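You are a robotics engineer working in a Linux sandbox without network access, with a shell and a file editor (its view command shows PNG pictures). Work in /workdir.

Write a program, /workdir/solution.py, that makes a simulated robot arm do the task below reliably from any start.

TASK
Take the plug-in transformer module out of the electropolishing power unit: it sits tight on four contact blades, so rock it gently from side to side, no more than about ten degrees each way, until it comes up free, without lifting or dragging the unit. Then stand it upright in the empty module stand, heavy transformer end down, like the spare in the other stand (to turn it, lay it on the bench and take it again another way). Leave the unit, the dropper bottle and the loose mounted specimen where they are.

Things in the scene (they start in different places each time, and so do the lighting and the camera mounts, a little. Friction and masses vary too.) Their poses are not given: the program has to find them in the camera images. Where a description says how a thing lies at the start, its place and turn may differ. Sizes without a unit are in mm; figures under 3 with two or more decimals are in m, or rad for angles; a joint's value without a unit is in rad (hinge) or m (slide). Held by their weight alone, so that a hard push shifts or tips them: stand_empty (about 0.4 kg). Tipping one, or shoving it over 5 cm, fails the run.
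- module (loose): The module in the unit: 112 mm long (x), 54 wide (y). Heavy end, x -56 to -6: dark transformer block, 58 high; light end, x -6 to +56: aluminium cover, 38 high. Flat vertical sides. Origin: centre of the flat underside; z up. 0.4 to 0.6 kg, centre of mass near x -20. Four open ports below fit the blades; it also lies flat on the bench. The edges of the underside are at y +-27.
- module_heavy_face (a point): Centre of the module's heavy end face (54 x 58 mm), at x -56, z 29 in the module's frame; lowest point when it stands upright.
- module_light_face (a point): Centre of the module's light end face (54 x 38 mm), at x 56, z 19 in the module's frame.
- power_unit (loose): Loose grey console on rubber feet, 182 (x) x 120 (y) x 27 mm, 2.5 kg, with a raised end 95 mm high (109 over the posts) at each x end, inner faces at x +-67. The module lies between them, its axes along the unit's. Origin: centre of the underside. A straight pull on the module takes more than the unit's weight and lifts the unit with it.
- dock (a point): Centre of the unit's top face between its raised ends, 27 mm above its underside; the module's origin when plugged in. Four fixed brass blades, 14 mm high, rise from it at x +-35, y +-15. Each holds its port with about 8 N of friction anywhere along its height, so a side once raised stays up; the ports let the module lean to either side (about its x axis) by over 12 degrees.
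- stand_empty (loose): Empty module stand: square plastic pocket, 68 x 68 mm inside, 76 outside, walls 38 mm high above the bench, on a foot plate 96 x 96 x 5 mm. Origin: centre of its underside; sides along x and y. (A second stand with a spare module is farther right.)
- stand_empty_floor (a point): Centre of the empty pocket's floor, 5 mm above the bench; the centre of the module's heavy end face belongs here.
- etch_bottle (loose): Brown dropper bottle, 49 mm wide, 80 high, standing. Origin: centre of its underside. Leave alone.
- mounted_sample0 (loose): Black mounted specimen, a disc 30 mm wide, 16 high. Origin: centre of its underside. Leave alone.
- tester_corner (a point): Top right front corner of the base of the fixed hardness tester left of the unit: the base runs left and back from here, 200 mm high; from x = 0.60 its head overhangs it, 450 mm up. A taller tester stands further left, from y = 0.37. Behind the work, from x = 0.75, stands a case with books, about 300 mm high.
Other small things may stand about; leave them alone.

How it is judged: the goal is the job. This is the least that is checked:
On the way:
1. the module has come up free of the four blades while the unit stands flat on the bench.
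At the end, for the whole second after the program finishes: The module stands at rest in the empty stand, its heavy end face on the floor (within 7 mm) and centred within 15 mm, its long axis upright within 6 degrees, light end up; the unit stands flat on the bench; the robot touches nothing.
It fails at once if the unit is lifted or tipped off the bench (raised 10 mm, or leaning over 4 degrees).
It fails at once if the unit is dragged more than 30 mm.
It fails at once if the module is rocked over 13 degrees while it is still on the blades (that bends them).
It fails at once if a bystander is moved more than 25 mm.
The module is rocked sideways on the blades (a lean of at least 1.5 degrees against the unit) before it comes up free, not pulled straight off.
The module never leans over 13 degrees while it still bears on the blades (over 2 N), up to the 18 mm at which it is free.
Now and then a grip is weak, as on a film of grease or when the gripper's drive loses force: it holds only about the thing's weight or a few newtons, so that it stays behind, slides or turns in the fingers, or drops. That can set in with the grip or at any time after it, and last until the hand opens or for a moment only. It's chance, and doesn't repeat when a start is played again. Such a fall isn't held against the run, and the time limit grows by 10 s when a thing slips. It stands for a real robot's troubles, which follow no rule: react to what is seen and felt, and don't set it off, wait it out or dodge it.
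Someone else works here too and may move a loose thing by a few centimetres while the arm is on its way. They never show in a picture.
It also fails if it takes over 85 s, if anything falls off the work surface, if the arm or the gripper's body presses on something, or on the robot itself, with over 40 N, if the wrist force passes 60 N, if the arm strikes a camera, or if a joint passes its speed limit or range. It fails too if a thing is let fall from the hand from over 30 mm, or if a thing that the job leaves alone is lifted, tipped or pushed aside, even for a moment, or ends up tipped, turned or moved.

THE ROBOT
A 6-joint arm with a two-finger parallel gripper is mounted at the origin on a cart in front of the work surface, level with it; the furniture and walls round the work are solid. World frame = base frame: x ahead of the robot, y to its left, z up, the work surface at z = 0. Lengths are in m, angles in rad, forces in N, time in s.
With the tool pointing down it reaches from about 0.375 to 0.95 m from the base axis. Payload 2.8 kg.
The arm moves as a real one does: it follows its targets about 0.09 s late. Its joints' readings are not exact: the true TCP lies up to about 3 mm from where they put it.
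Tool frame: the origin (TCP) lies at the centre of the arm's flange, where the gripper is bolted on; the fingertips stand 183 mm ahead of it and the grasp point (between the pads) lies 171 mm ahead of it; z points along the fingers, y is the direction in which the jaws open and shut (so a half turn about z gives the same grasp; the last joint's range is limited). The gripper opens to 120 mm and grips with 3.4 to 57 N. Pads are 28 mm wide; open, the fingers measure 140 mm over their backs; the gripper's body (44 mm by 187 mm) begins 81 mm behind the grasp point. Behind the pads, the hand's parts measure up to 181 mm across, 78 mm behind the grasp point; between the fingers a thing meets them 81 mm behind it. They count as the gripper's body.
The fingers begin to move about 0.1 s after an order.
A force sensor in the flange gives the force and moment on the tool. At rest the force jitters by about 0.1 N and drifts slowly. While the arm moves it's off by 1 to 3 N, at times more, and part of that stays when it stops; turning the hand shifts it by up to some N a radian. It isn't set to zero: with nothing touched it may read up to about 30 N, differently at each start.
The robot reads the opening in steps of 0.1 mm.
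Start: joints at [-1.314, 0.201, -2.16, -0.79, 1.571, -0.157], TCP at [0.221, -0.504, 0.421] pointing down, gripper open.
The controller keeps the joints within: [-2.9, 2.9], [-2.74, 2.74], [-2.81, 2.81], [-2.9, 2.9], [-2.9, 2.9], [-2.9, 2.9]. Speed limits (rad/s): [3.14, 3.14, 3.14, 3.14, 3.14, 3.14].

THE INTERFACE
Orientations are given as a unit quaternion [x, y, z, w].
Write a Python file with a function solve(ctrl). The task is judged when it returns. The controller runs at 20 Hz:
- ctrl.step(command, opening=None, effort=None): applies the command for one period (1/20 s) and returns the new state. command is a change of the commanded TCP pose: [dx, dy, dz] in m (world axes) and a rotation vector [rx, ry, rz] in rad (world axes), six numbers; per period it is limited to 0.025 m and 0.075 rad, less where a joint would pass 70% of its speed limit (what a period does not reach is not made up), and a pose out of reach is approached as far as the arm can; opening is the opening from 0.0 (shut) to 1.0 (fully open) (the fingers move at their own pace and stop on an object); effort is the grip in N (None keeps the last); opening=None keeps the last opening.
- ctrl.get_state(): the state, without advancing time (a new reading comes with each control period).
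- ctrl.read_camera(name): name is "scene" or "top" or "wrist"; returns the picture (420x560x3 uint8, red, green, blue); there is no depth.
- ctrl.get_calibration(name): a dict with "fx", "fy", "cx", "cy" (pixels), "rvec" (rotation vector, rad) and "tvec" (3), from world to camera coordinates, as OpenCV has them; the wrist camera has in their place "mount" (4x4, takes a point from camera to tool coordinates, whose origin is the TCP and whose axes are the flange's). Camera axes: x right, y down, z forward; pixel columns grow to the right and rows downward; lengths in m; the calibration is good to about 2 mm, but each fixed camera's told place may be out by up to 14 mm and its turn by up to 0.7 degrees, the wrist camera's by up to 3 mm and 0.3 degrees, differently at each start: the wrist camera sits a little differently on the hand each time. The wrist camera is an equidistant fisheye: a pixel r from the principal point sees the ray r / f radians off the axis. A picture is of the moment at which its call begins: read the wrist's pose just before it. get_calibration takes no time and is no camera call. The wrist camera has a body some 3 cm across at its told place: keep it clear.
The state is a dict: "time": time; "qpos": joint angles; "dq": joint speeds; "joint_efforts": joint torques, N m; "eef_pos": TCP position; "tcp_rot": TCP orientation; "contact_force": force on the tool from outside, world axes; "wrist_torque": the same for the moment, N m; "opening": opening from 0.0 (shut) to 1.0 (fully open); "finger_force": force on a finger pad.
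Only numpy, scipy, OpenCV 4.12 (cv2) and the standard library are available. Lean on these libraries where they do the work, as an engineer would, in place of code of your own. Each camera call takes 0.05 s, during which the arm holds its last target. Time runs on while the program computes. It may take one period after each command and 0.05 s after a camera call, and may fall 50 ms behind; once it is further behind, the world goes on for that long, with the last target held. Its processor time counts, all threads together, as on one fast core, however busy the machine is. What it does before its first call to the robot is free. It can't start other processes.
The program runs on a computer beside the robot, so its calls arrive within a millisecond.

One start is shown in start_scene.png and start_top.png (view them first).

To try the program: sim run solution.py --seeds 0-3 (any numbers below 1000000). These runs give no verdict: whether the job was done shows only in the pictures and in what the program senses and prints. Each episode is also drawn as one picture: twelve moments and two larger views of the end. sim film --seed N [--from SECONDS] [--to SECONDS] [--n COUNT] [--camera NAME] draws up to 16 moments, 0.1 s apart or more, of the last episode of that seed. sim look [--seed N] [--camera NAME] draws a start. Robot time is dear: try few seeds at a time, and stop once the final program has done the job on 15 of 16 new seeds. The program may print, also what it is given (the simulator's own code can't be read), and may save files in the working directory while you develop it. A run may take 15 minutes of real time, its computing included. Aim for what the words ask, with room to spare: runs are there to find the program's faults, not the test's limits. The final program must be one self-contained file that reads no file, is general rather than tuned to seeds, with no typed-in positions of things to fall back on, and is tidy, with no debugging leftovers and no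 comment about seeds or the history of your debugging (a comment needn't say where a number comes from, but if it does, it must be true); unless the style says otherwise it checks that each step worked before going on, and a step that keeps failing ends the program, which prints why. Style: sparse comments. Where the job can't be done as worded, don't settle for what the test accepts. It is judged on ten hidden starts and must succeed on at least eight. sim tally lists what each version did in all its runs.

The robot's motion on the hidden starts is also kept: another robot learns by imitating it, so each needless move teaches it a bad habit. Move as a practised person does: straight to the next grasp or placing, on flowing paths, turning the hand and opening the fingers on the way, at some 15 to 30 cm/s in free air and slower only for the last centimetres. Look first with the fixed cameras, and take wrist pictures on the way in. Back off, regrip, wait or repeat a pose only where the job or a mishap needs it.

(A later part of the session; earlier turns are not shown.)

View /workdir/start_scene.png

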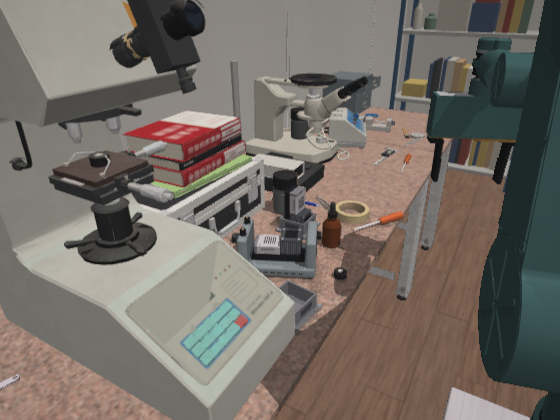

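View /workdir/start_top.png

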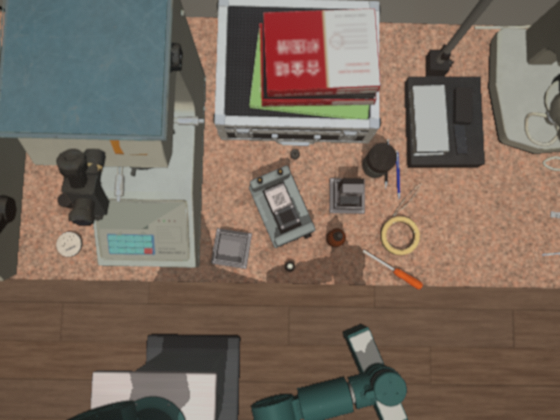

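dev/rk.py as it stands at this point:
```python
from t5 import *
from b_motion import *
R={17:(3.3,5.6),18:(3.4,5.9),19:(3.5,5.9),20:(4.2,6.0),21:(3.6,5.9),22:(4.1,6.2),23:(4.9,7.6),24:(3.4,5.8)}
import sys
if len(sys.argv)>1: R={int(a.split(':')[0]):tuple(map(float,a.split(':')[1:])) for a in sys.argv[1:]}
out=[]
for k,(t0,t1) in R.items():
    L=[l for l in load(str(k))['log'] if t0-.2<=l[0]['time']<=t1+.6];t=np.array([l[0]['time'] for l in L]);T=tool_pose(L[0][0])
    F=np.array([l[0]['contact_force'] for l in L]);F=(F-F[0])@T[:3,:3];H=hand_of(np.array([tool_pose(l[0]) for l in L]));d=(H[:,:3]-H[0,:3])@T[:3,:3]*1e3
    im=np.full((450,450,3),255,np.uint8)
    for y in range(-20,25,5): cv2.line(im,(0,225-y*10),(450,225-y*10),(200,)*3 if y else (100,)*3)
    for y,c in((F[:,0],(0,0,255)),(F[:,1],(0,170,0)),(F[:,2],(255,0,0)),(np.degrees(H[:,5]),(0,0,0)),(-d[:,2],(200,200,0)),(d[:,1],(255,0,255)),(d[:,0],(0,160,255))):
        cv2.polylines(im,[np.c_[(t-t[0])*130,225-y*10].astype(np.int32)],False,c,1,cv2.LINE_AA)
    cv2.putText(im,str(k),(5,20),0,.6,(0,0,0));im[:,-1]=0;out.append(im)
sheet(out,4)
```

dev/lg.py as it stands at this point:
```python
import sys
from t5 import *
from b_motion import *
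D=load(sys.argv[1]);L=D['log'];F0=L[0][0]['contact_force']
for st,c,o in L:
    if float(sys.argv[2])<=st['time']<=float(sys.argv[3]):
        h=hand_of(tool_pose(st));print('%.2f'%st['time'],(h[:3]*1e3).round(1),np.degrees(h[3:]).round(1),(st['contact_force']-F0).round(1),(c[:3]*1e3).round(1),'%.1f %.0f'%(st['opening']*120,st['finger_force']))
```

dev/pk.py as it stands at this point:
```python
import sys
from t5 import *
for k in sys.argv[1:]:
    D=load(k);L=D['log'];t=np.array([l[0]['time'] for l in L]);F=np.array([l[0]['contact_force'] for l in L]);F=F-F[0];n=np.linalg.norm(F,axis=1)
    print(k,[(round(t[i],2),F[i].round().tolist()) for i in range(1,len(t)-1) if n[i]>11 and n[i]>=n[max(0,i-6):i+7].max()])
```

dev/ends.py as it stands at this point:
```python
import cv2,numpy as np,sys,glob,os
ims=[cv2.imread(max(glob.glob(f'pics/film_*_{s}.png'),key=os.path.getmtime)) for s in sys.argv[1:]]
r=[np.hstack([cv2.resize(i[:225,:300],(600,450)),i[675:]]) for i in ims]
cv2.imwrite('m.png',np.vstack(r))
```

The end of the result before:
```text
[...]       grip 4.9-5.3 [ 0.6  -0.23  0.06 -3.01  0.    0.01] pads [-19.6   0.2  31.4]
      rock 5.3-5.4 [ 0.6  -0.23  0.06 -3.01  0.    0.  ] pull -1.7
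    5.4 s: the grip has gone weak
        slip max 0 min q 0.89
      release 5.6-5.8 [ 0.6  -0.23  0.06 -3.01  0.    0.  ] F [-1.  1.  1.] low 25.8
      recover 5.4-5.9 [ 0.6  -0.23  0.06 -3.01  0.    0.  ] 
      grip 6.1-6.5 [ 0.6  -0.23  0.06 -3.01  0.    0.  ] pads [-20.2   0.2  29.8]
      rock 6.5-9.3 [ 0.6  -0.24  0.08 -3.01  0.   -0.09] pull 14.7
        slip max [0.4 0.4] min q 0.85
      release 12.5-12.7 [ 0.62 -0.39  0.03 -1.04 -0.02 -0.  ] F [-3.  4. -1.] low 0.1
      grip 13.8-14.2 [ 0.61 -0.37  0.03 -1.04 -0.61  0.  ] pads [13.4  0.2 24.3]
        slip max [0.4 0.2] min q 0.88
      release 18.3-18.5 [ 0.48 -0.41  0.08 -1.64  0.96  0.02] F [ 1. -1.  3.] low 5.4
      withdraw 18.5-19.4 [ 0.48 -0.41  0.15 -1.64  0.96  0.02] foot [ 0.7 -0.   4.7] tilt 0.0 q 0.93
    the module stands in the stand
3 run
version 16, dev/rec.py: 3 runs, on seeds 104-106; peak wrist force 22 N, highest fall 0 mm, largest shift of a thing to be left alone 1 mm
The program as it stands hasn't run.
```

```bash
cd /workdir && python3 dev/rk.py 26:3.6:6.1 27:3.5:6.6 25:6.5:9.3; python3 dev/lg.py 25 3.9 5.6; python3 dev/pk.py 27 | sed 's/np.float64//g'
```

View /workdir/m.png

```text
3.92 [ 600.1 -234.3   57.7] [-172.6    0.2    0.1] [ 3.4 -1.9  2.8] [ 0. -0.  0.] 54.0 12
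3.97 [ 600.1 -234.3   57.7] [-172.6    0.2    0.1] [ 3.7 -2.5  1.4] [-0.   0.1 -0. ] 54.0 12
4.02 [ 600.  -234.2   57.7] [-172.6    0.2    0.1] [ 4.  -2.5  1.2] [0. 0. 0.] 53.7 57
4.17 [ 599.5 -234.4   57.4] [-172.6    0.1    0.1] [ 3.8 -1.   1. ] [ 0.1 -0.4  1.9] 54.0 11
4.22 [ 599.2 -234.4   57.2] [-172.6    0.1    0. ] [ 3.4 -0.3  0.9] [ 0.1 -0.2  1. ] 54.0 11
4.27 [ 599.1 -234.5   57.1] [-172.7    0.1   -0. ] [3.4 0.9 1.9] [ 0.  -0.1  0.4] 54.0 11
4.32 [ 598.2 -234.6   56.5] [-172.7   -0.    -0.1] [ 3.2 -0.2  1.3] [0. 0. 0.] 54.0 11
4.37 [ 597.6 -234.7   56.3] [-172.7   -0.1   -0.2] [ 3.9 -0.1  0.4] [0. 0. 0.] 54.0 11
4.47 [ 597.3 -234.7   56.9] [-172.7   -0.2   -0.3] [ 3.4  0.5 -0.2] [0. 0. 0.] 54.0 11
4.52 [ 597.3 -234.7   57.3] [-172.7   -0.2   -0.3] [ 3.3  0.7 -0.9] [0. 0. 0.] 54.0 11
4.57 [ 597.7 -236.1   58.5] [-172.8   -0.1   -0.1] [ 3.8 -1.1 -0.5] [0. 0. 0.] 60.2 0
4.62 [ 597.9 -236.9   59.4] [-172.8   -0.1    0. ] [ 3.1 -2.7 -0. ] [0. 0. 0.] 71.2 0
4.72 [ 598.  -236.5   59.7] [-172.8   -0.    -0.1] [ 2.9 -2.9 -0. ] [ 0.2  0.7 -0.8] 78.9 0
4.77 [ 598.2 -236.7   59.9] [-172.8    0.    -0. ] [ 2.9 -3.5  0.3] [ 0.4  0.8 -0.6] 79.7 0
4.82 [ 598.  -236.4   59.6] [-172.8   -0.    -0.1] [ 2.7 -3.1  0.2] [ 0.3  0.9 -0.8] 79.9 0
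4.87 [ 598.  -236.5   59.6] [-172.8   -0.    -0.1] [ 2.6 -3.   0.4] [ 0.3  0.6 -0.5] 79.9 0
4.92 [ 598.4 -237.4   60.3] [-172.8    0.1    0.2] [ 3.1 -2.9 -0.1] [ 0.2  0.4 -0.2] 80.0 0
4.97 [ 599.3 -237.7   60.6] [-172.7    0.2    0.4] [ 4.3 -3.3  0.7] [ 0.2  0.5 -0.4] 80.0 0
5.02 [ 599.3 -236.6   59.7] [-172.6    0.1    0.4] [ 3.8 -3.   0.6] [ 0.1  0.5 -0.5] 73.8 0
5.07 [ 599.3 -235.5   58.4] [-172.5    0.     0.4] [ 3.7 -3.1  0.7] [-0.  0.  0.] 62.3 0
5.12 [ 599.6 -234.4   57.8] [-172.5    0.1    0.4] [ 0.7 -1.8  6.3] [ 0. -0. -0.] 54.0 12
5.17 [ 599.7 -234.3   57.8] [-172.5    0.     0.4] [-2.6 -1.5  9.4] [-0.   0.1  0. ] 54.0 12
5.22 [ 599.8 -234.2   57.8] [-172.4    0.     0.5] [-3.4 -1.7  9.6] [0. 0. 0.] 53.7 57
5.37 [ 599.8 -234.2   57.3] [-172.4   -0.     0.5] [ 2.8 -3.8  2.1] [-0.5 -0.3  1.9] 54.0 16
5.42 [ 599.8 -234.2   57.3] [-172.5   -0.     0.5] [ 2.9 -4.1  2. ] [-0.3 -0.2  1. ] 54.0 15
5.47 [ 599.9 -234.2   57.3] [-172.5   -0.     0.5] [ 2.9 -4.   1.7] [-0.1 -0.1  0.4] 54.0 15
5.52 [ 599.8 -234.2   57.3] [-172.5   -0.     0.5] [ 3.7 -4.4  0.7] [0. 0. 0.] 54.0 15
5.57 [ 599.7 -234.2   57.4] [-172.5   -0.     0.5] [ 3.6 -4.6 -0.4] [0. 0. 0.] 54.0 15
27 [((3.8), [-6.0, 7.0, 19.0]), ((4.5), [5.0, -6.0, -10.0]), ((4.9), [2.0, -1.0, -16.0]), ((11.16), [-3.0, 3.0, -12.0])]
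```

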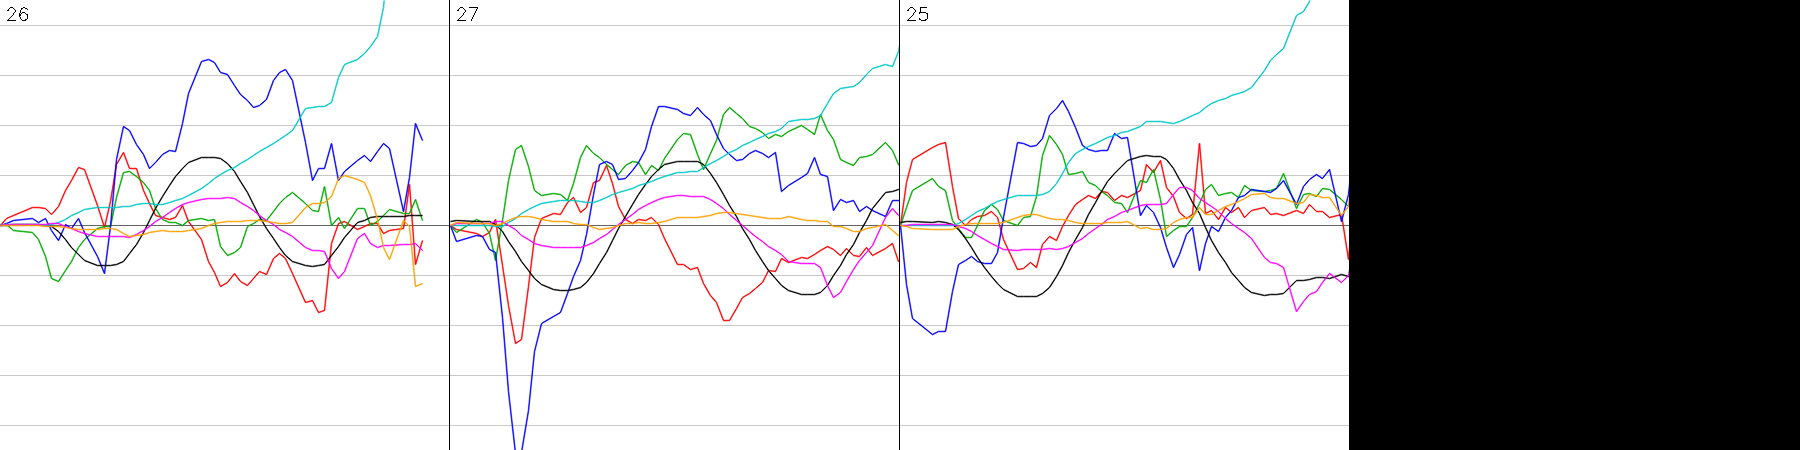

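```bash
cd /workdir && python3 -m pyflakes solution.py; md5sum solution.py; sim run solution.py --seeds 300-303 | grep -v picture; python3 dev/ends.py 300 301 302 303; sim tally | tail -1
```

View /workdir/m.png

```text
6577b86e4eed5535bbde053320888996  solution.py
seed 300: ran (21.42 s, 0.17 s of it while the program computed)
  peaks (forces smoothed over 0.04 s; joint_speed as a share of its limit): {'wrist_N': 14.31, 'joint_speed': 0.5}; upsets: ['stand_empty was moved 15 mm at 2.1 s']
  printed:
    6.5 s: the module slipped 13 mm and 0 degrees in the fingers
    the module stands in the stand
seed 301: ran (18.62 s, 0.27 s of it while the program computed)
  peaks (forces smoothed over 0.04 s; joint_speed as a share of its limit): {'wrist_N': 15.28, 'joint_speed': 0.59}; upsets: ['stand_empty was moved 23 mm at 1.2 s']
  printed:
    the module stands in the stand
seed 302: ran (17.98 s, 0.28 s of it while the program computed)
  peaks (forces smoothed over 0.04 s; joint_speed as a share of its limit): {'wrist_N': 14.38, 'joint_speed': 0.53}; upsets: ['stand_empty was moved 35 mm at 1.5 s']
  printed:
    the module stands in the stand
seed 303: ran (21.1 s, 0.3 s of it while the program computed)
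  peaks (forces smoothed over 0.04 s; joint_speed as a share of its limit): {'wrist_N': 10.99, 'joint_speed': 0.52}
  printed:
    the module stands in the stand
4 run
version 17, solution.py as it stands: 4 runs, on seeds 300-303; peak wrist force 15 N, highest fall 0 mm, largest shift of a thing to be left alone 0 mm
```

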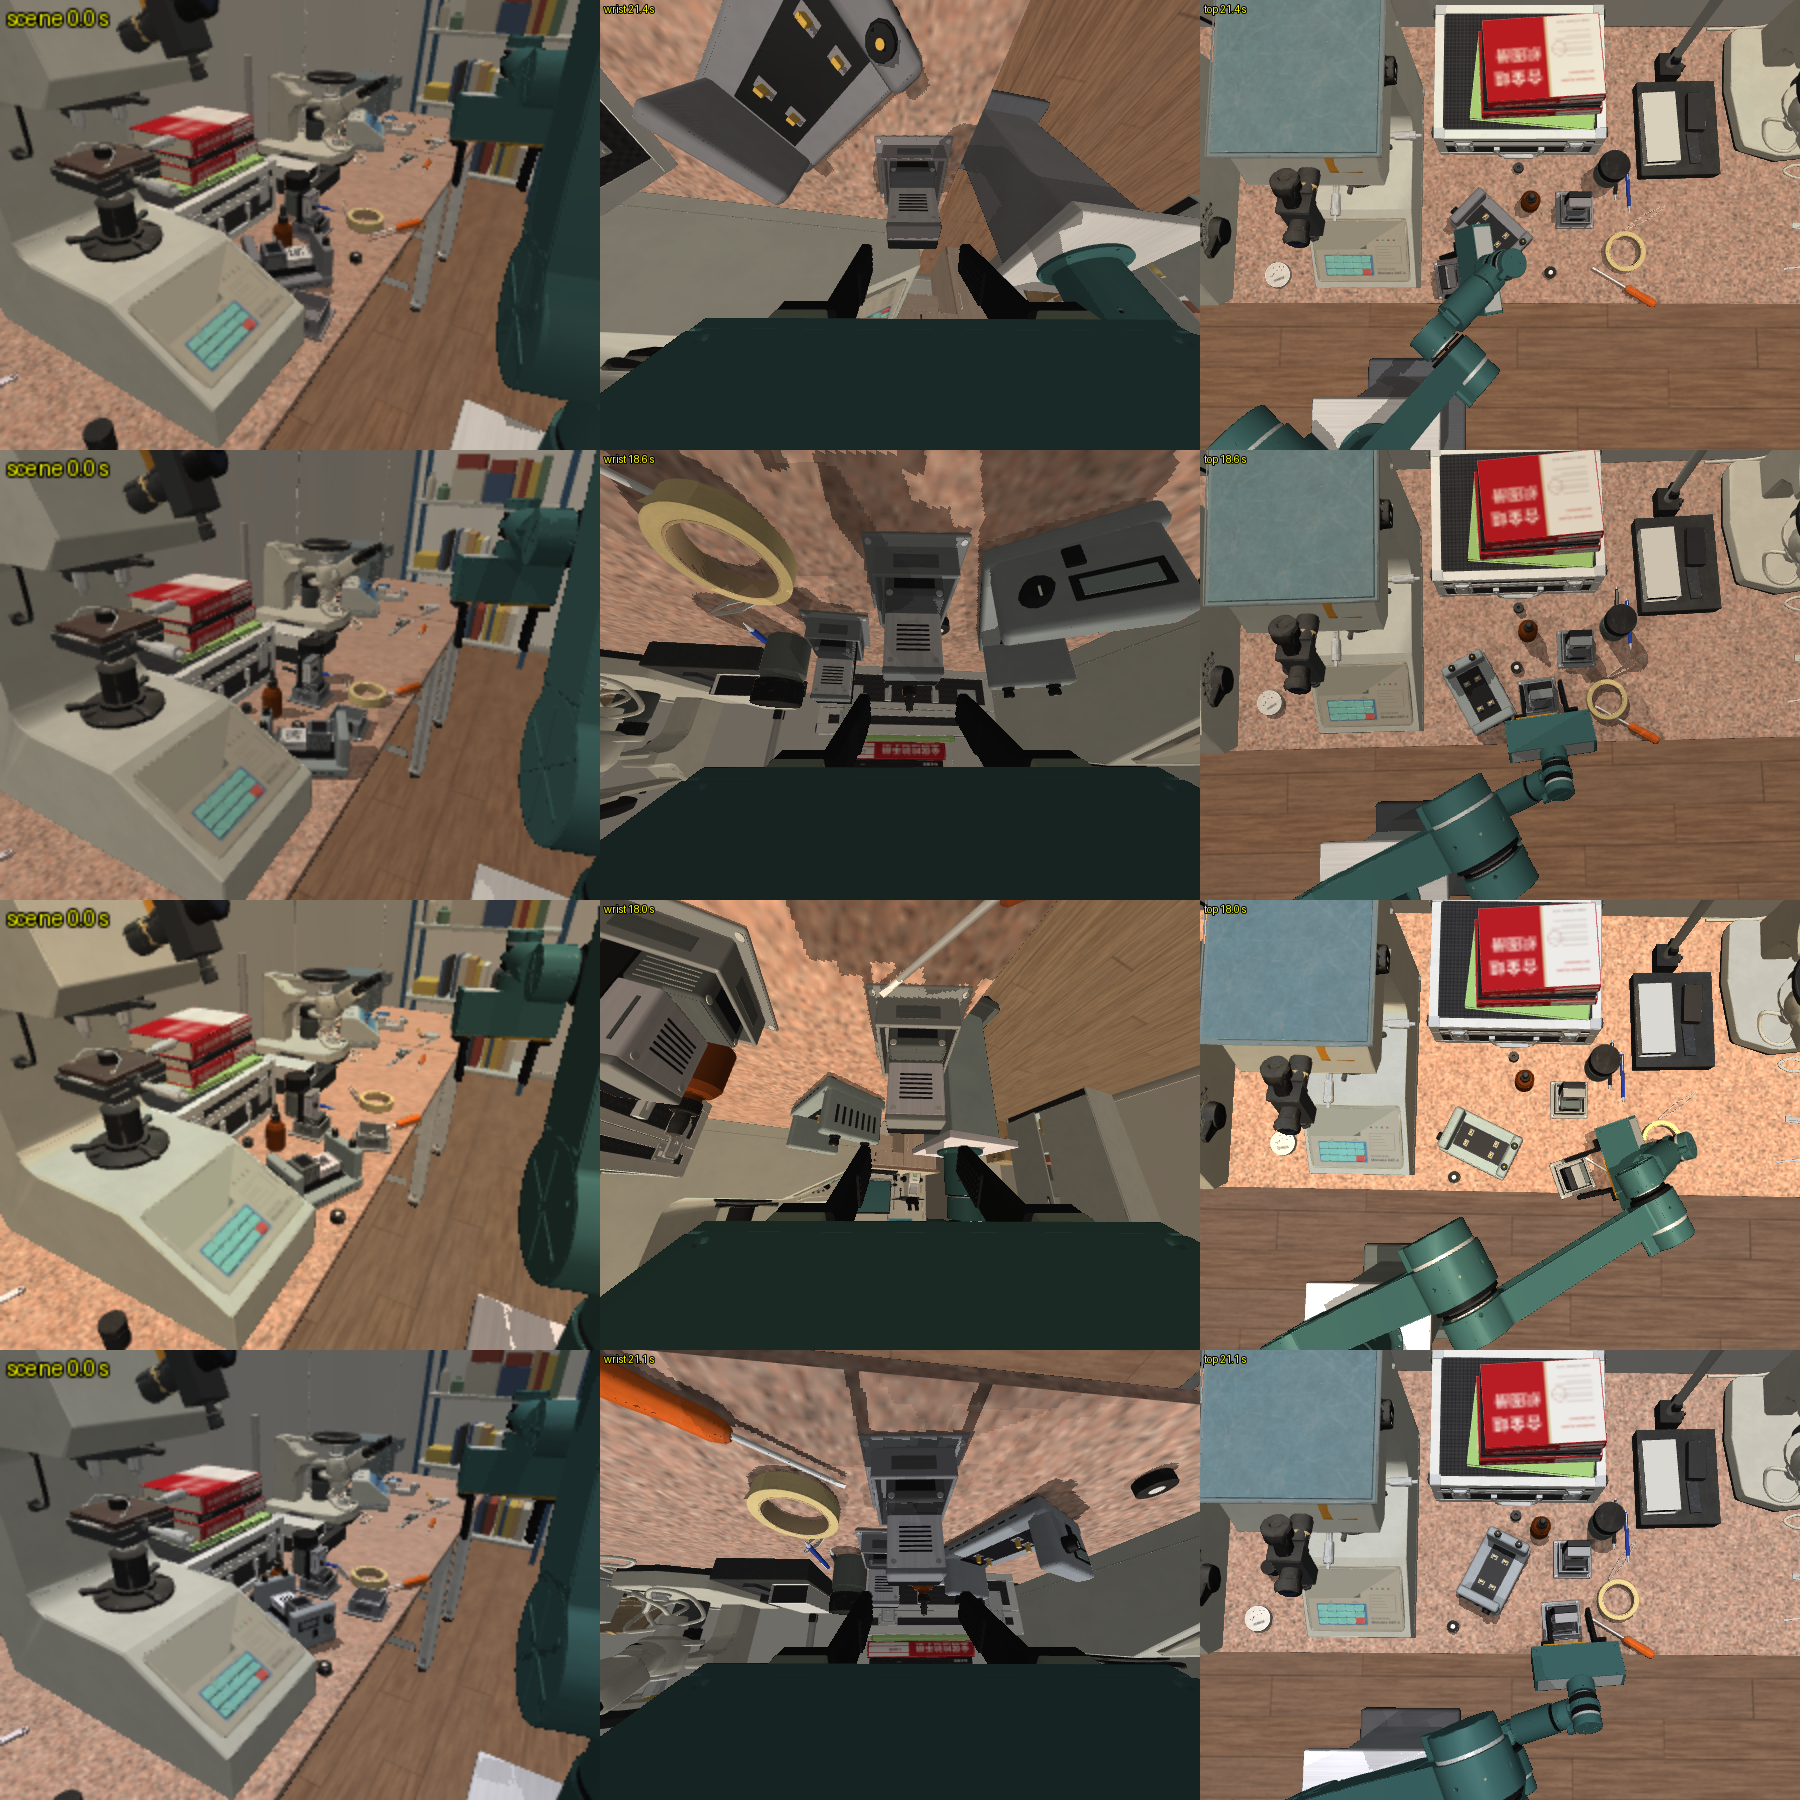

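```bash
cd /workdir && sim run solution.py --seeds 304-307 | grep -v picture; python3 dev/ends.py 304 305 306 307; sim tally | tail -1
```

View /workdir/m.png

```text
seed 304: ran (18.65 s, 0.15 s of it while the program computed)
  peaks (forces smoothed over 0.04 s; joint_speed as a share of its limit): {'wrist_N': 13.48, 'joint_speed': 0.38}
  printed:
    the module stands in the stand
seed 305: ran (17.25 s, 0.15 s of it while the program computed)
  peaks (forces smoothed over 0.04 s; joint_speed as a share of its limit): {'wrist_N': 14.39, 'joint_speed': 0.59}; upsets: ['stand_empty was moved 32 mm at 0.9 s']
  printed:
    the module stands in the stand
seed 306: ran (16.17 s, 0.17 s of it while the program computed)
  peaks (forces smoothed over 0.04 s; joint_speed as a share of its limit): {'wrist_N': 13.33, 'joint_speed': 0.56}; upsets: ['stand_empty was moved 31 mm at 0.8 s']
  printed:
    the module stands in the stand
seed 307: ran (19.32 s, 0.17 s of it while the program computed)
  peaks (forces smoothed over 0.04 s; joint_speed as a share of its limit): {'wrist_N': 16.52, 'joint_speed': 0.52}
  printed:
    the module stands in the stand
4 run
version 17, solution.py as it stands: 8 runs, on seeds 300-307; peak wrist force 16 N, highest fall 0 mm, largest shift of a thing to be left alone 1 mm
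```

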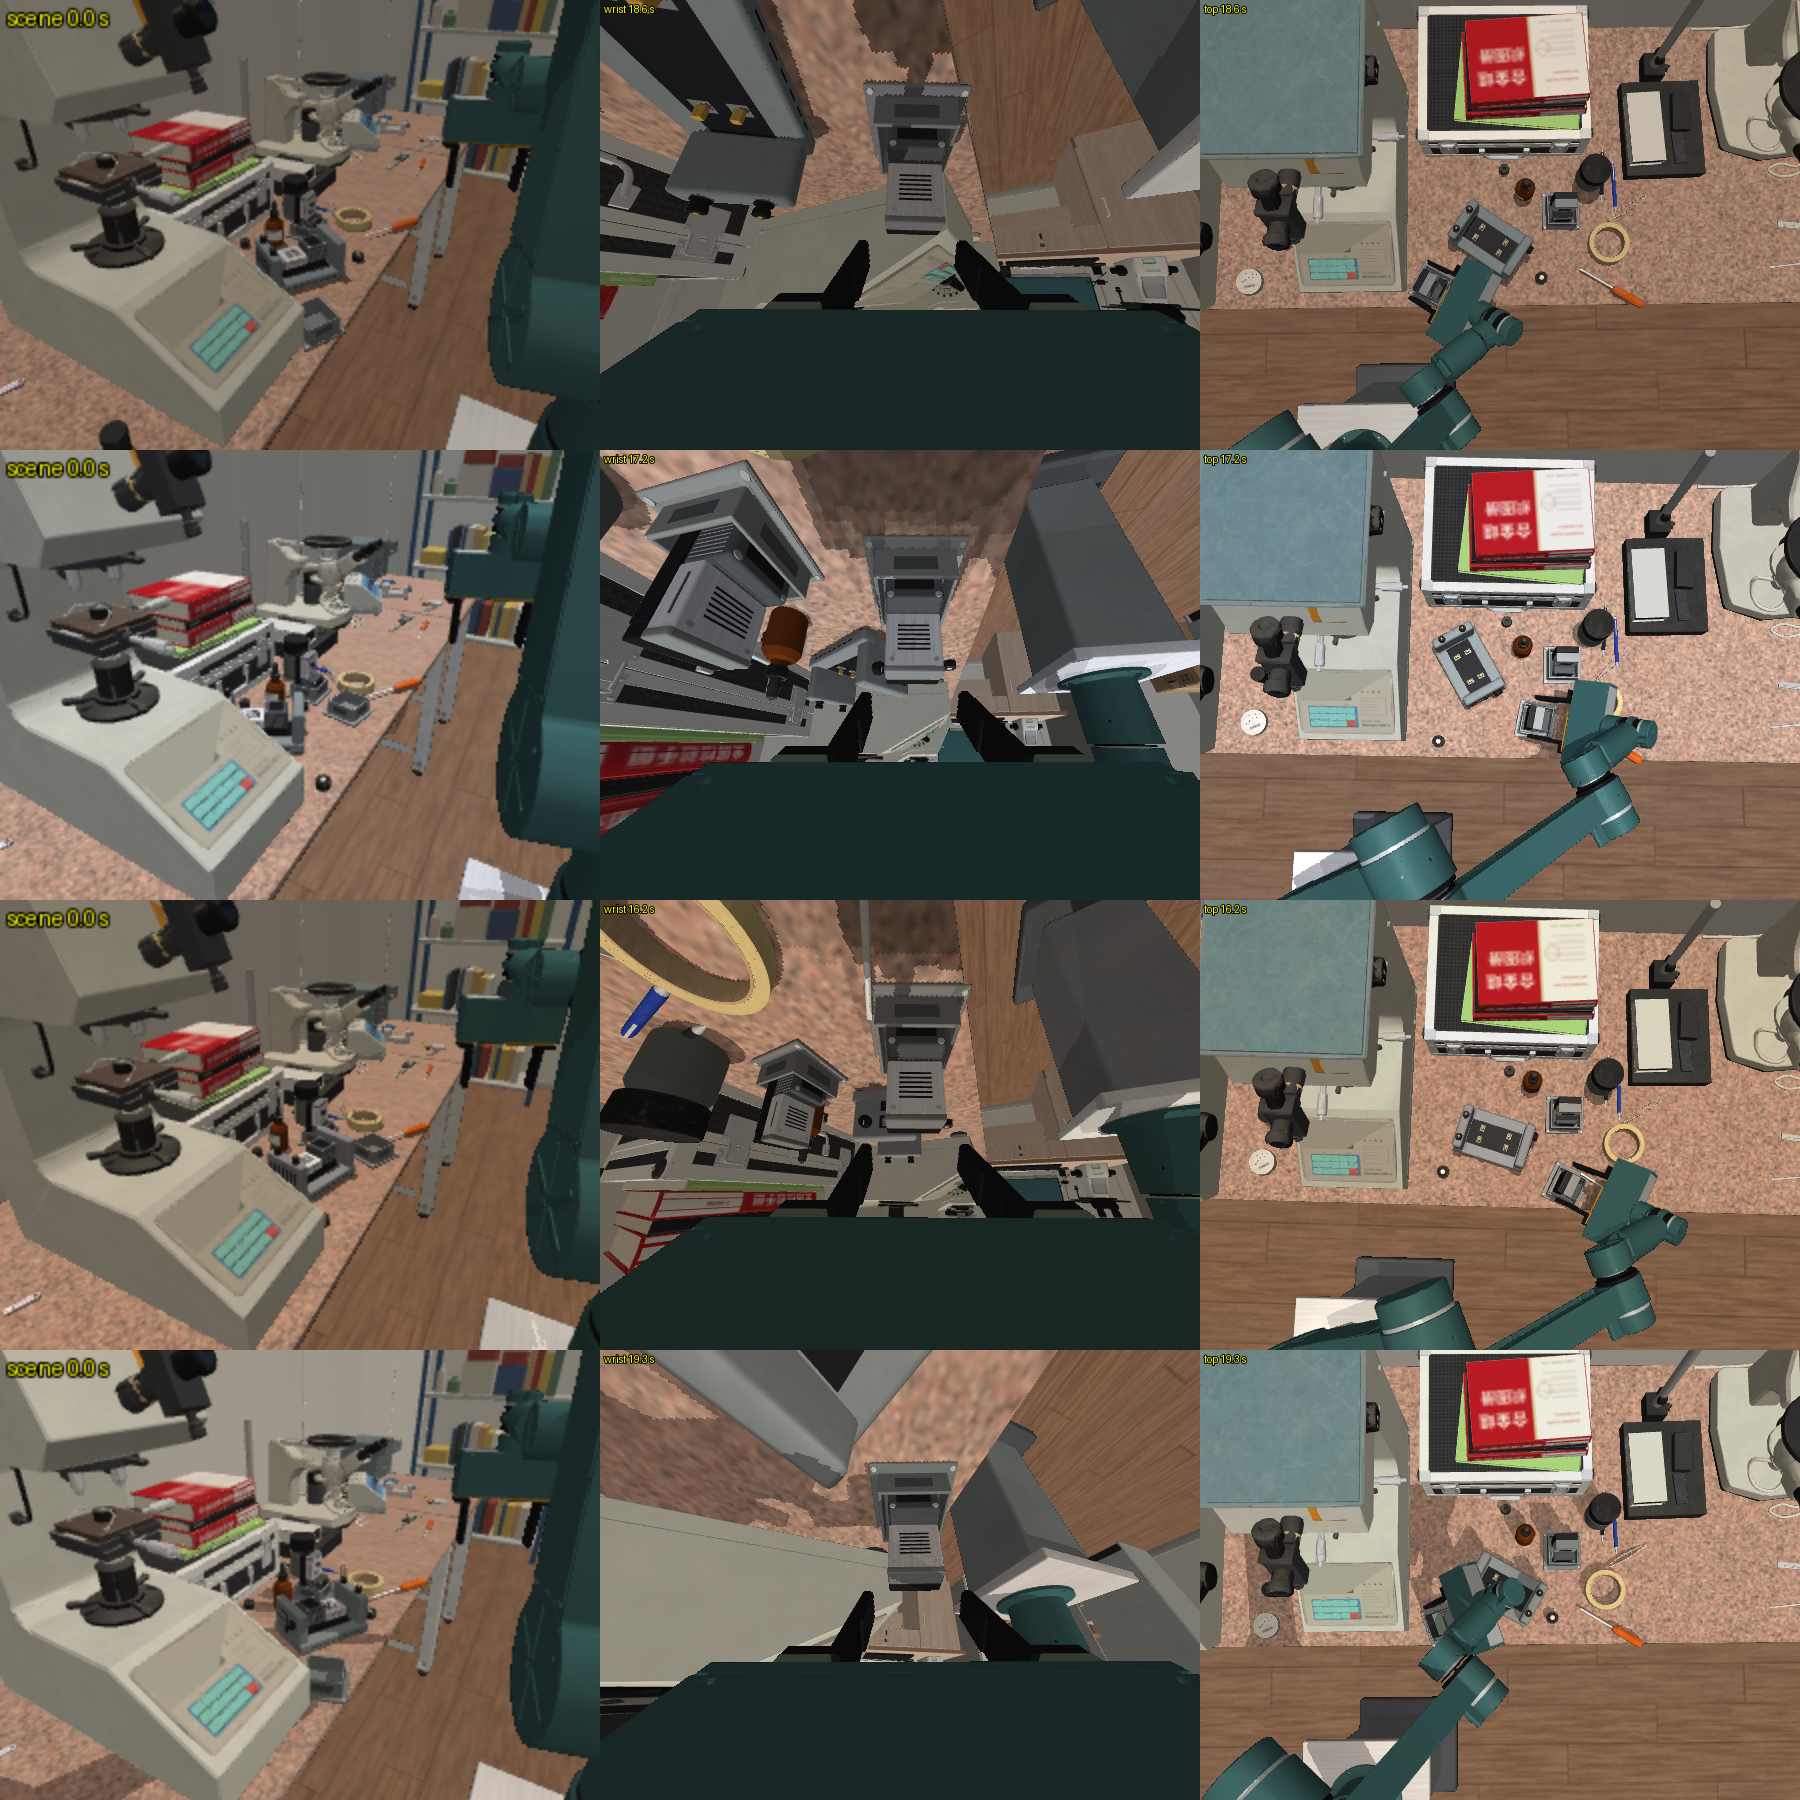

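```bash
cd /workdir && sim run solution.py --seeds 308-311 | grep -v picture; python3 dev/ends.py 308 309 310 311; sim tally | tail -1
```

View /workdir/m.png

```text
seed 308: ran (16.77 s, 0.17 s of it while the program computed)
  peaks (forces smoothed over 0.04 s; joint_speed as a share of its limit): {'wrist_N': 15.72, 'joint_speed': 0.56}; upsets: ['stand_empty was moved 21 mm at 1.3 s']
  printed:
    the module stands in the stand
seed 309: ran (19.24 s, 0.14 s of it while the program computed)
  peaks (forces smoothed over 0.04 s; joint_speed as a share of its limit): {'wrist_N': 15.47, 'joint_speed': 0.59}
  printed:
    the module stands in the stand
seed 310: ran (17.77 s, 0.22 s of it while the program computed)
  peaks (forces smoothed over 0.04 s; joint_speed as a share of its limit): {'wrist_N': 14.09, 'joint_speed': 0.55}
  printed:
    the module stands in the stand
seed 311: ran (18.08 s, 0.13 s of it while the program computed)
  peaks (forces smoothed over 0.04 s; joint_speed as a share of its limit): {'wrist_N': 14.64, 'joint_speed': 0.58}
  printed:
    the module stands in the stand
4 run
version 17, solution.py as it stands: 12 runs, on seeds 300-311; peak wrist force 16 N, highest fall 3 mm, largest shift of a thing to be left alone 2 mm
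```

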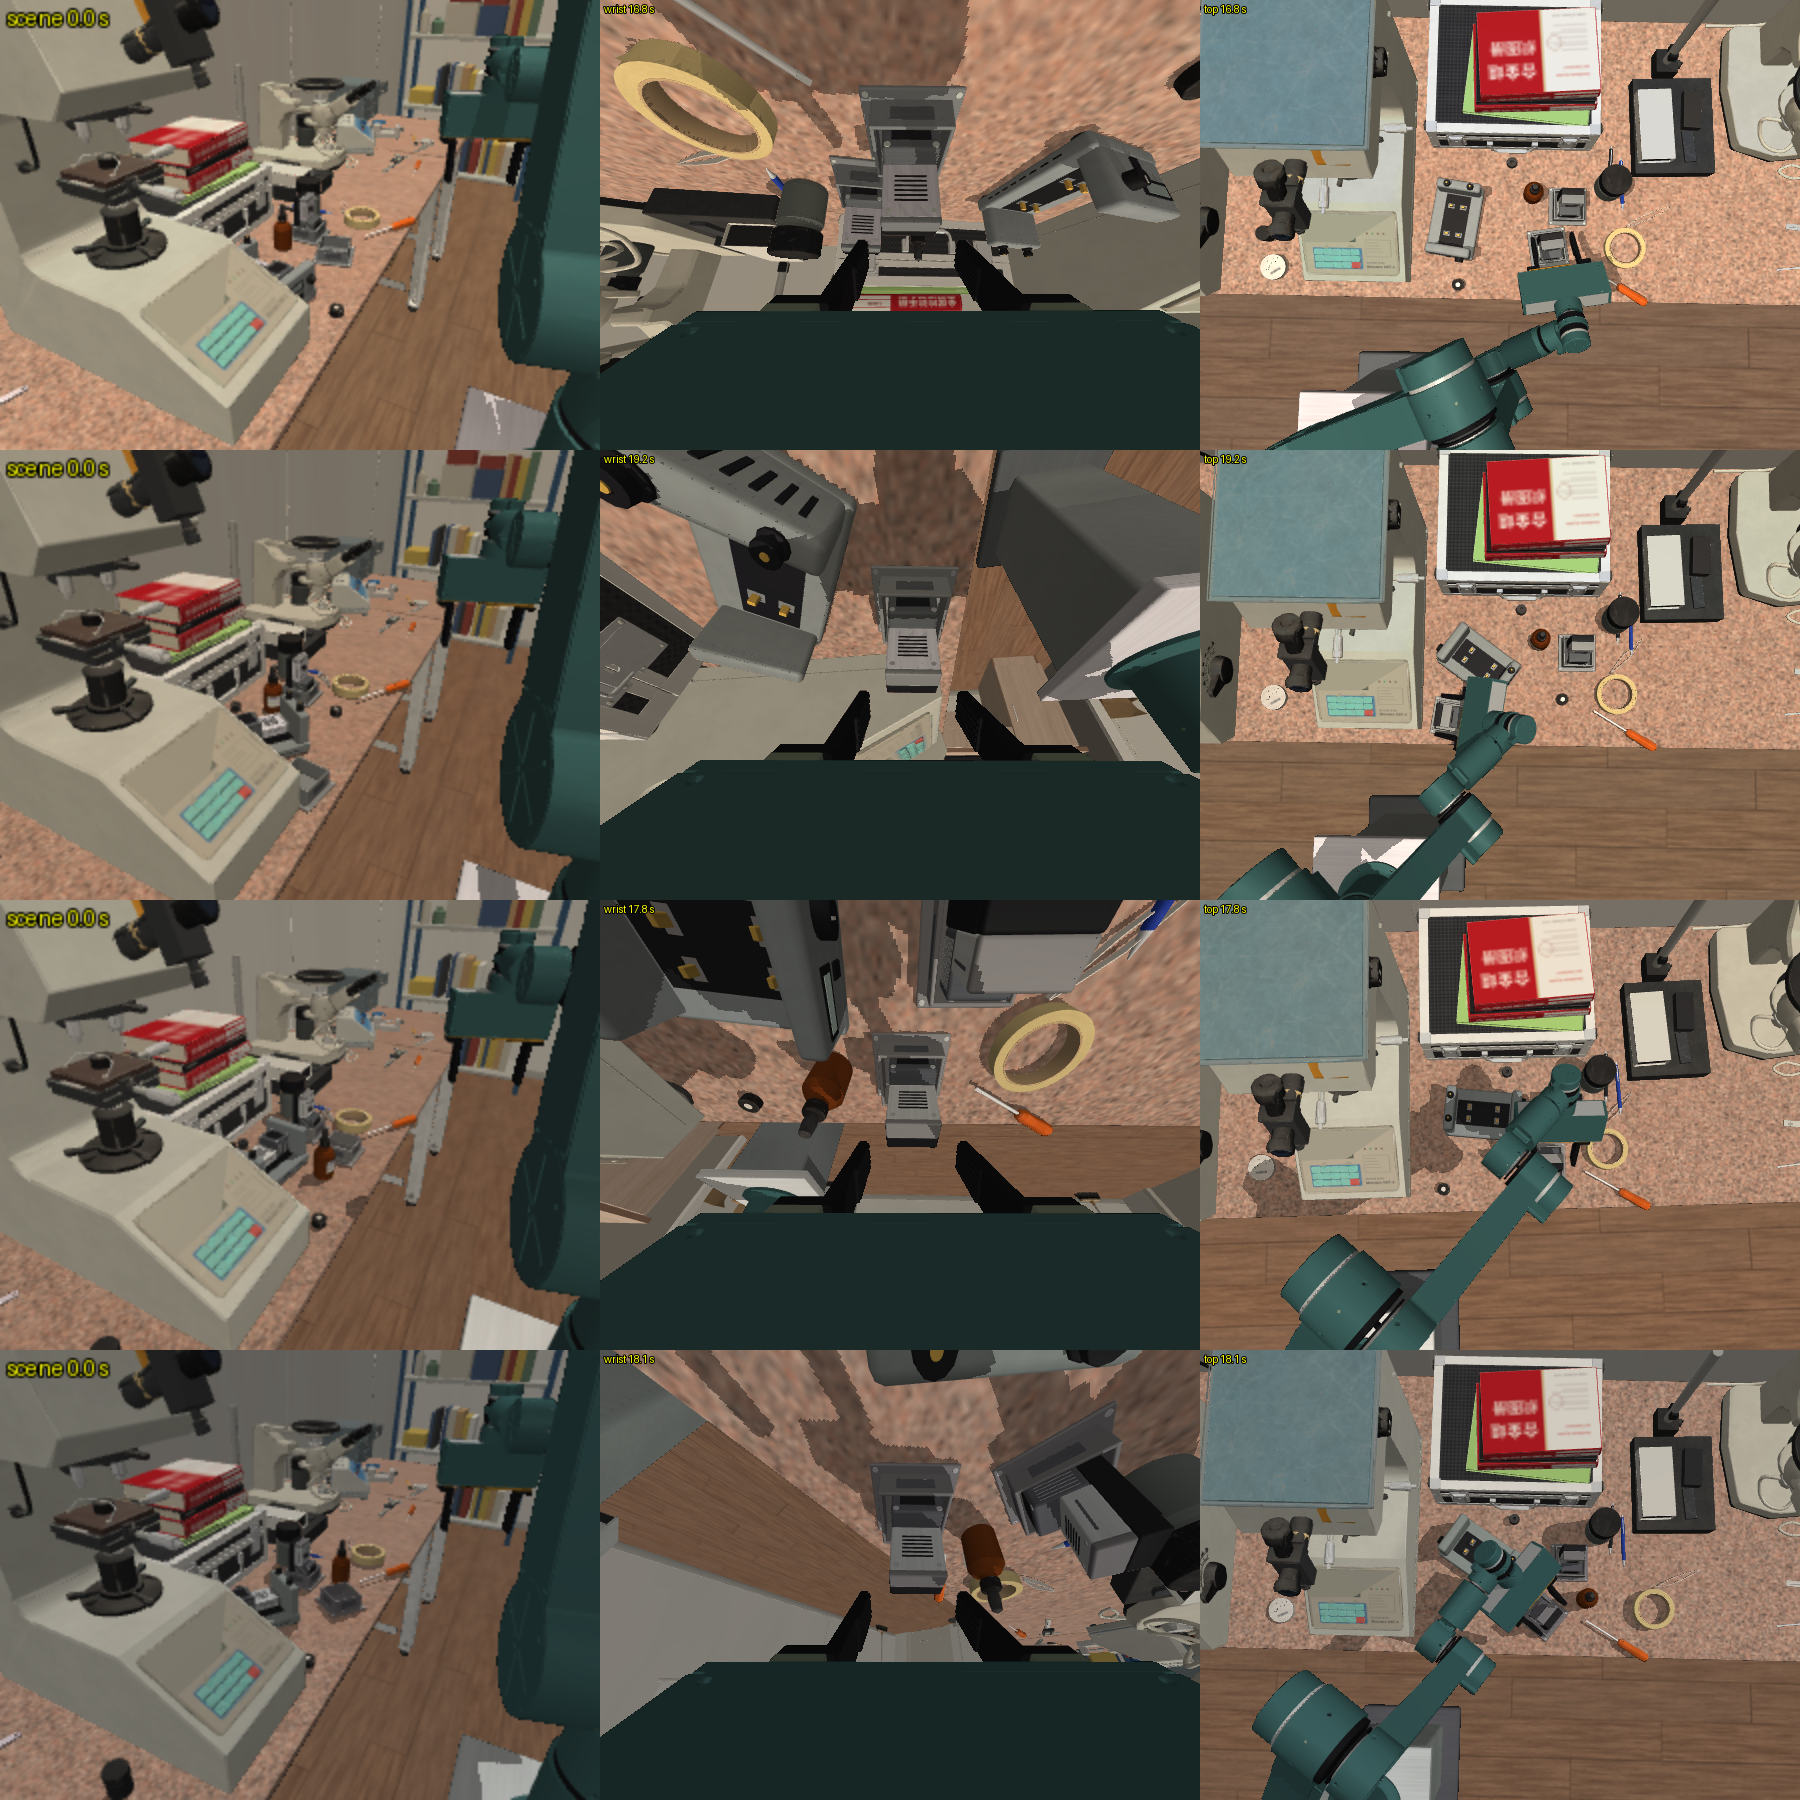

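```bash
cd /workdir && sim run solution.py --seeds 312-315 | grep -v picture; python3 dev/ends.py 312 313 314 315; sim tally; md5sum solution.py; grep -nE 'open\(|pickle|seed|DBG|print\(' solution.py
```

View /workdir/m.png

```text
seed 312: ran (17.32 s, 0.12 s of it while the program computed)
  peaks (forces smoothed over 0.04 s; joint_speed as a share of its limit): {'wrist_N': 17.49, 'joint_speed': 0.59}; upsets: ['stand_empty was moved 31 mm at 2.3 s']
  printed:
    the module stands in the stand
seed 313: ran (16.42 s, 0.12 s of it while the program computed)
  peaks (forces smoothed over 0.04 s; joint_speed as a share of its limit): {'wrist_N': 15.98, 'joint_speed': 0.59}; upsets: ['stand_empty was moved 16 mm at 0.9 s']
  printed:
    the module stands in the stand
seed 314: ran (17.6 s, 0.2 s of it while the program computed)
  peaks (forces smoothed over 0.04 s; joint_speed as a share of its limit): {'wrist_N': 12.35, 'joint_speed': 0.57}; upsets: ['stand_empty was moved 18 mm at 1.3 s']
  printed:
    the module stands in the stand
seed 315: ran (16.78 s, 0.13 s of it while the program computed)
  peaks (forces smoothed over 0.04 s; joint_speed as a share of its limit): {'wrist_N': 17.02, 'joint_speed': 0.49}
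  printed:
    the module stands in the stand
4 run
versions 1-5: 8 runs
version 6, dev/x1.py: 1 runs, on seeds 8; peak wrist force 36 N, highest fall 0 mm, largest shift of a thing to be left alone 40 mm
version 7, dev/rec.py: 1 runs, on seeds 11; peak wrist force 28 N, highest fall 0 mm, largest shift of a thing to be left alone 5 mm
version 8, dev/rec.py: 3 runs, on seeds 7-8,11; peak wrist force 21 N, highest fall 0 mm, largest shift of a thing to be left alone 1 mm
version 9, dev/rec.py: 1 runs, on seeds 7; peak wrist force 24 N, highest fall 0 mm, largest shift of a thing to be left alone 1 mm
version 10, dev/weak.py: 3 runs, on seeds 12-14; peak wrist force 60 N, highest fall 0 mm, largest shift of a thing to be left alone 8 mm
version 11, dev/weak.py: 3 runs, on seeds 13-15; peak wrist force 27 N, highest fall 1 mm, largest shift of a thing to be left alone 2 mm
version 12, dev/weak.py: 3 runs, on seeds 16-18; peak wrist force 18 N, highest fall 819 mm, largest shift of a thing to be left alone 804 mm
version 13, dev/rec.py: 4 runs, on seeds 100-103; peak wrist force 28 N, highest fall 0 mm, largest shift of a thing to be left alone 2 mm
version 14, dev/rec.py: 4 runs, on seeds 104-107; peak wrist force 16 N, highest fall 0 mm, largest shift of a thing to be left alone 6 mm
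version 15, solution.py: 4 runs, on seeds 200-203; peak wrist force 15 N, highest fall 0 mm, largest shift of a thing to be left alone 2 mm
version 16, dev/rec.py: 3 runs, on seeds 104-106; peak wrist force 22 N, highest fall 0 mm, largest shift of a thing to be left alone 1 mm
version 17, solution.py as it stands: 16 runs, on seeds 300-315; peak wrist force 18 N, highest fall 3 mm, largest shift of a thing to be left alone 4 mm
6577b86e4eed5535bbde053320888996  solution.py
693:def footprint(points):
705:            inside = footprint(points)
1053:                self.clutter[footprint(points + (points - self.eye) * (points[:, 2:] / (self.eye[2] - points[:, 2:])))] = 0
1460:                print(f'{mishap}; trying the stand again')
1607:                print(f'{self.arm.time:.1f} s: {trouble}')
1615:        print('the module stands in the stand')
1617:        print(f'stopped: {failure}')
```

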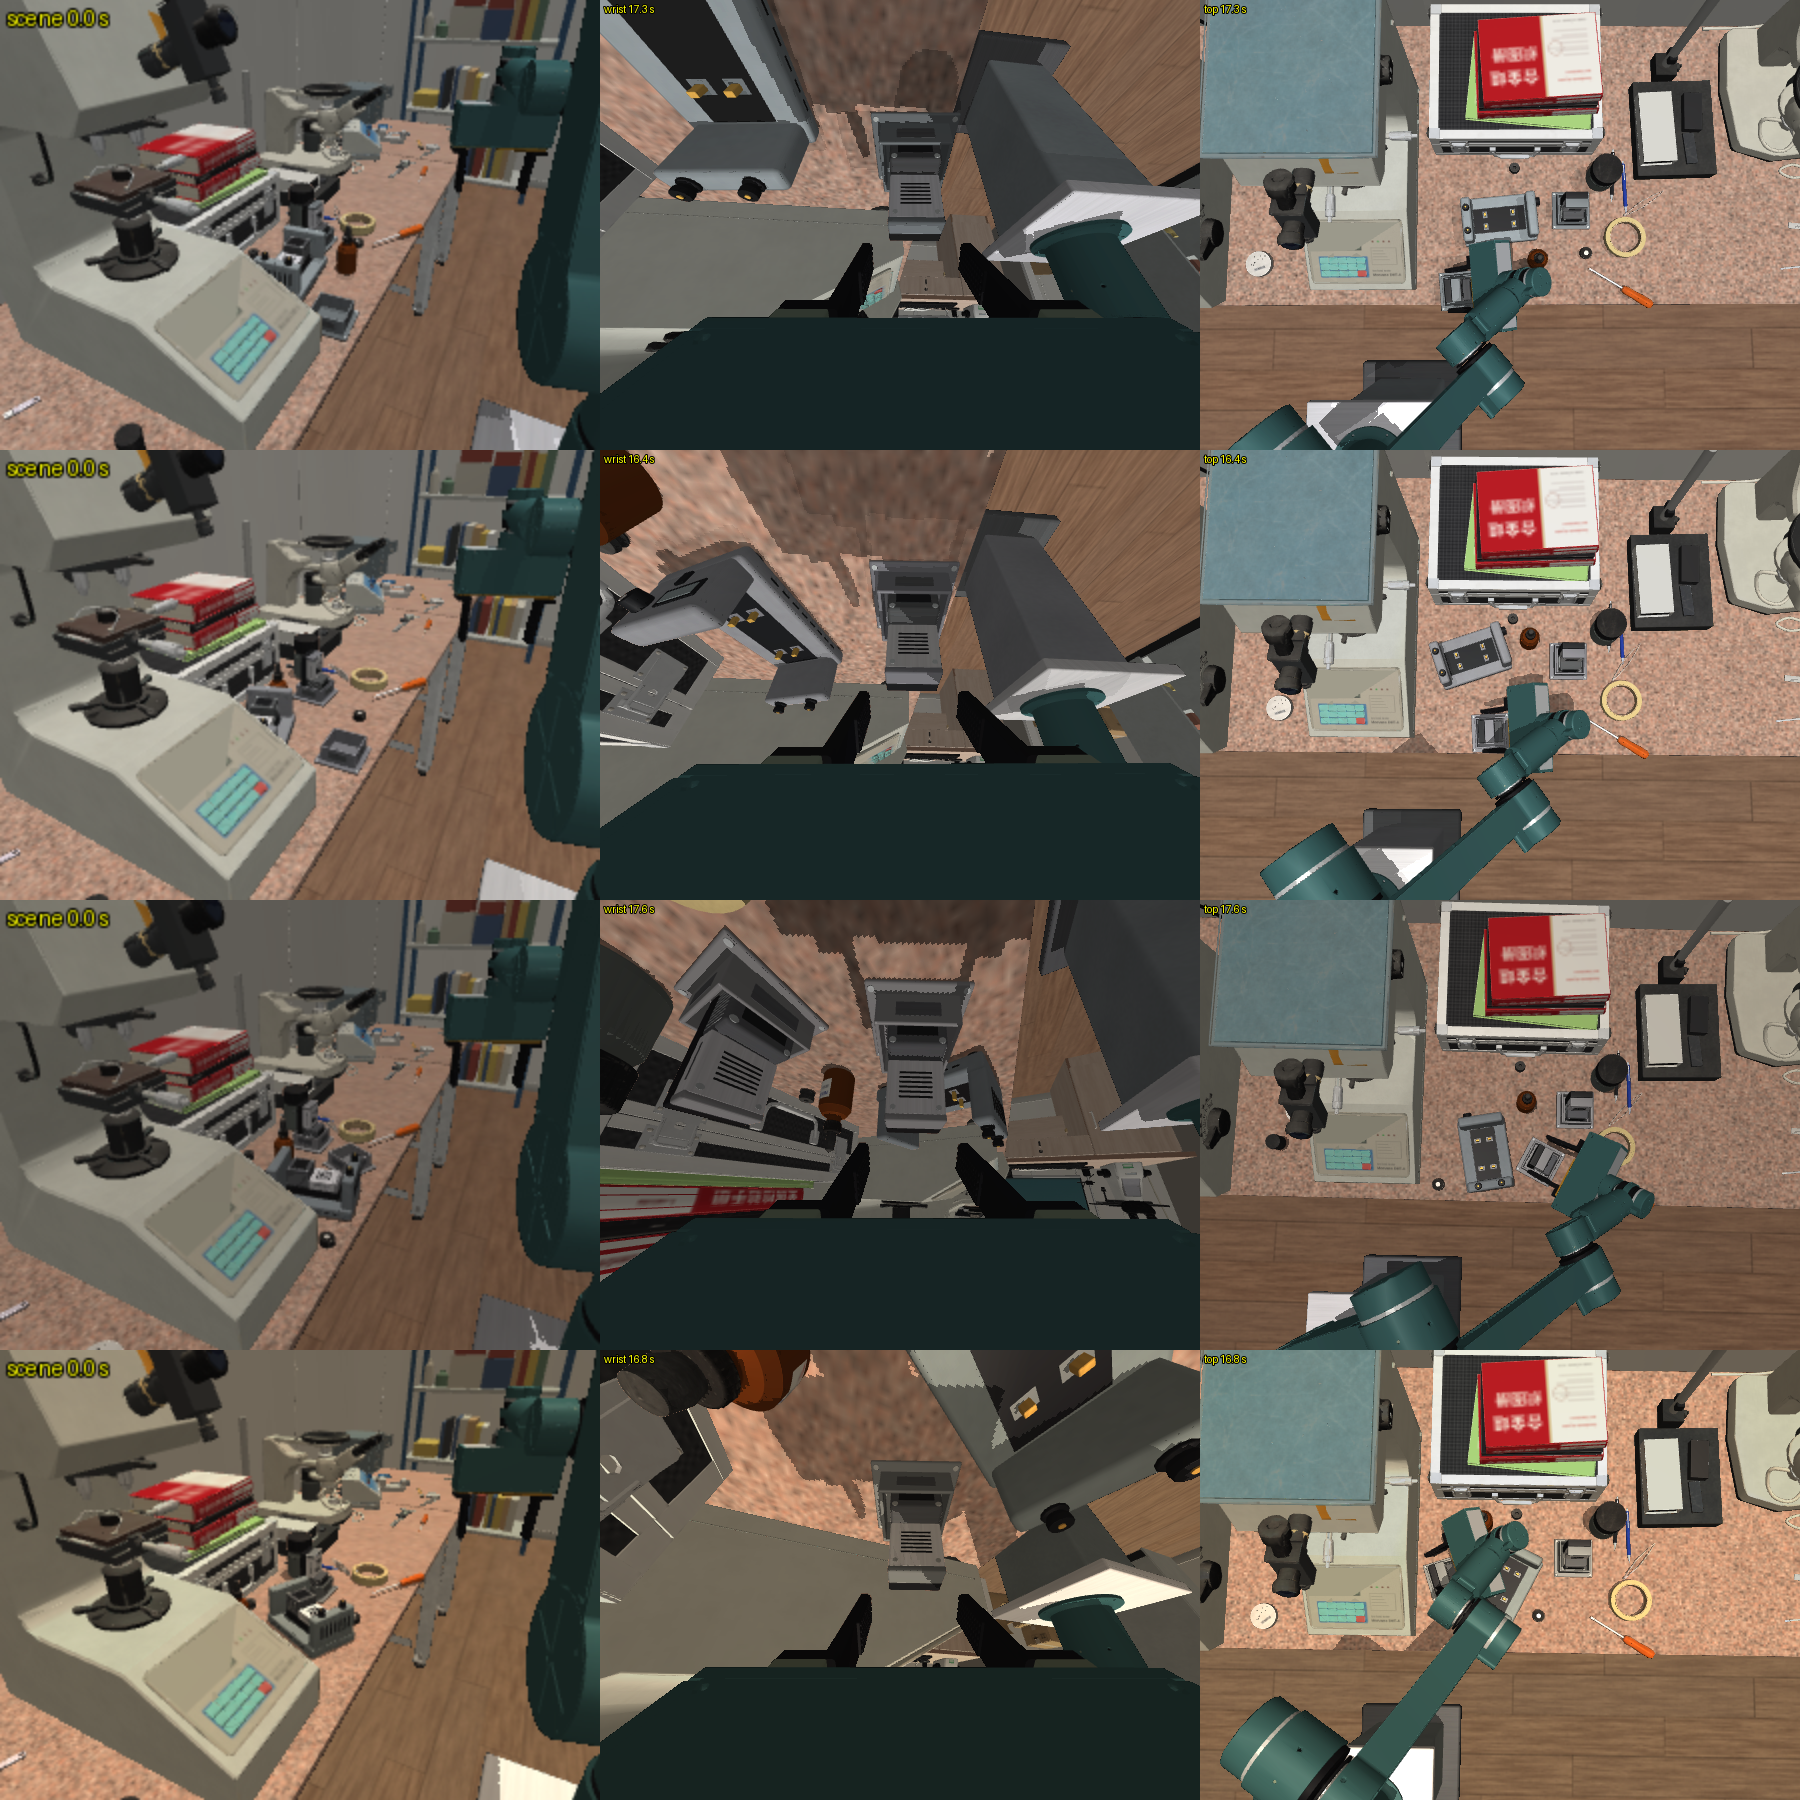

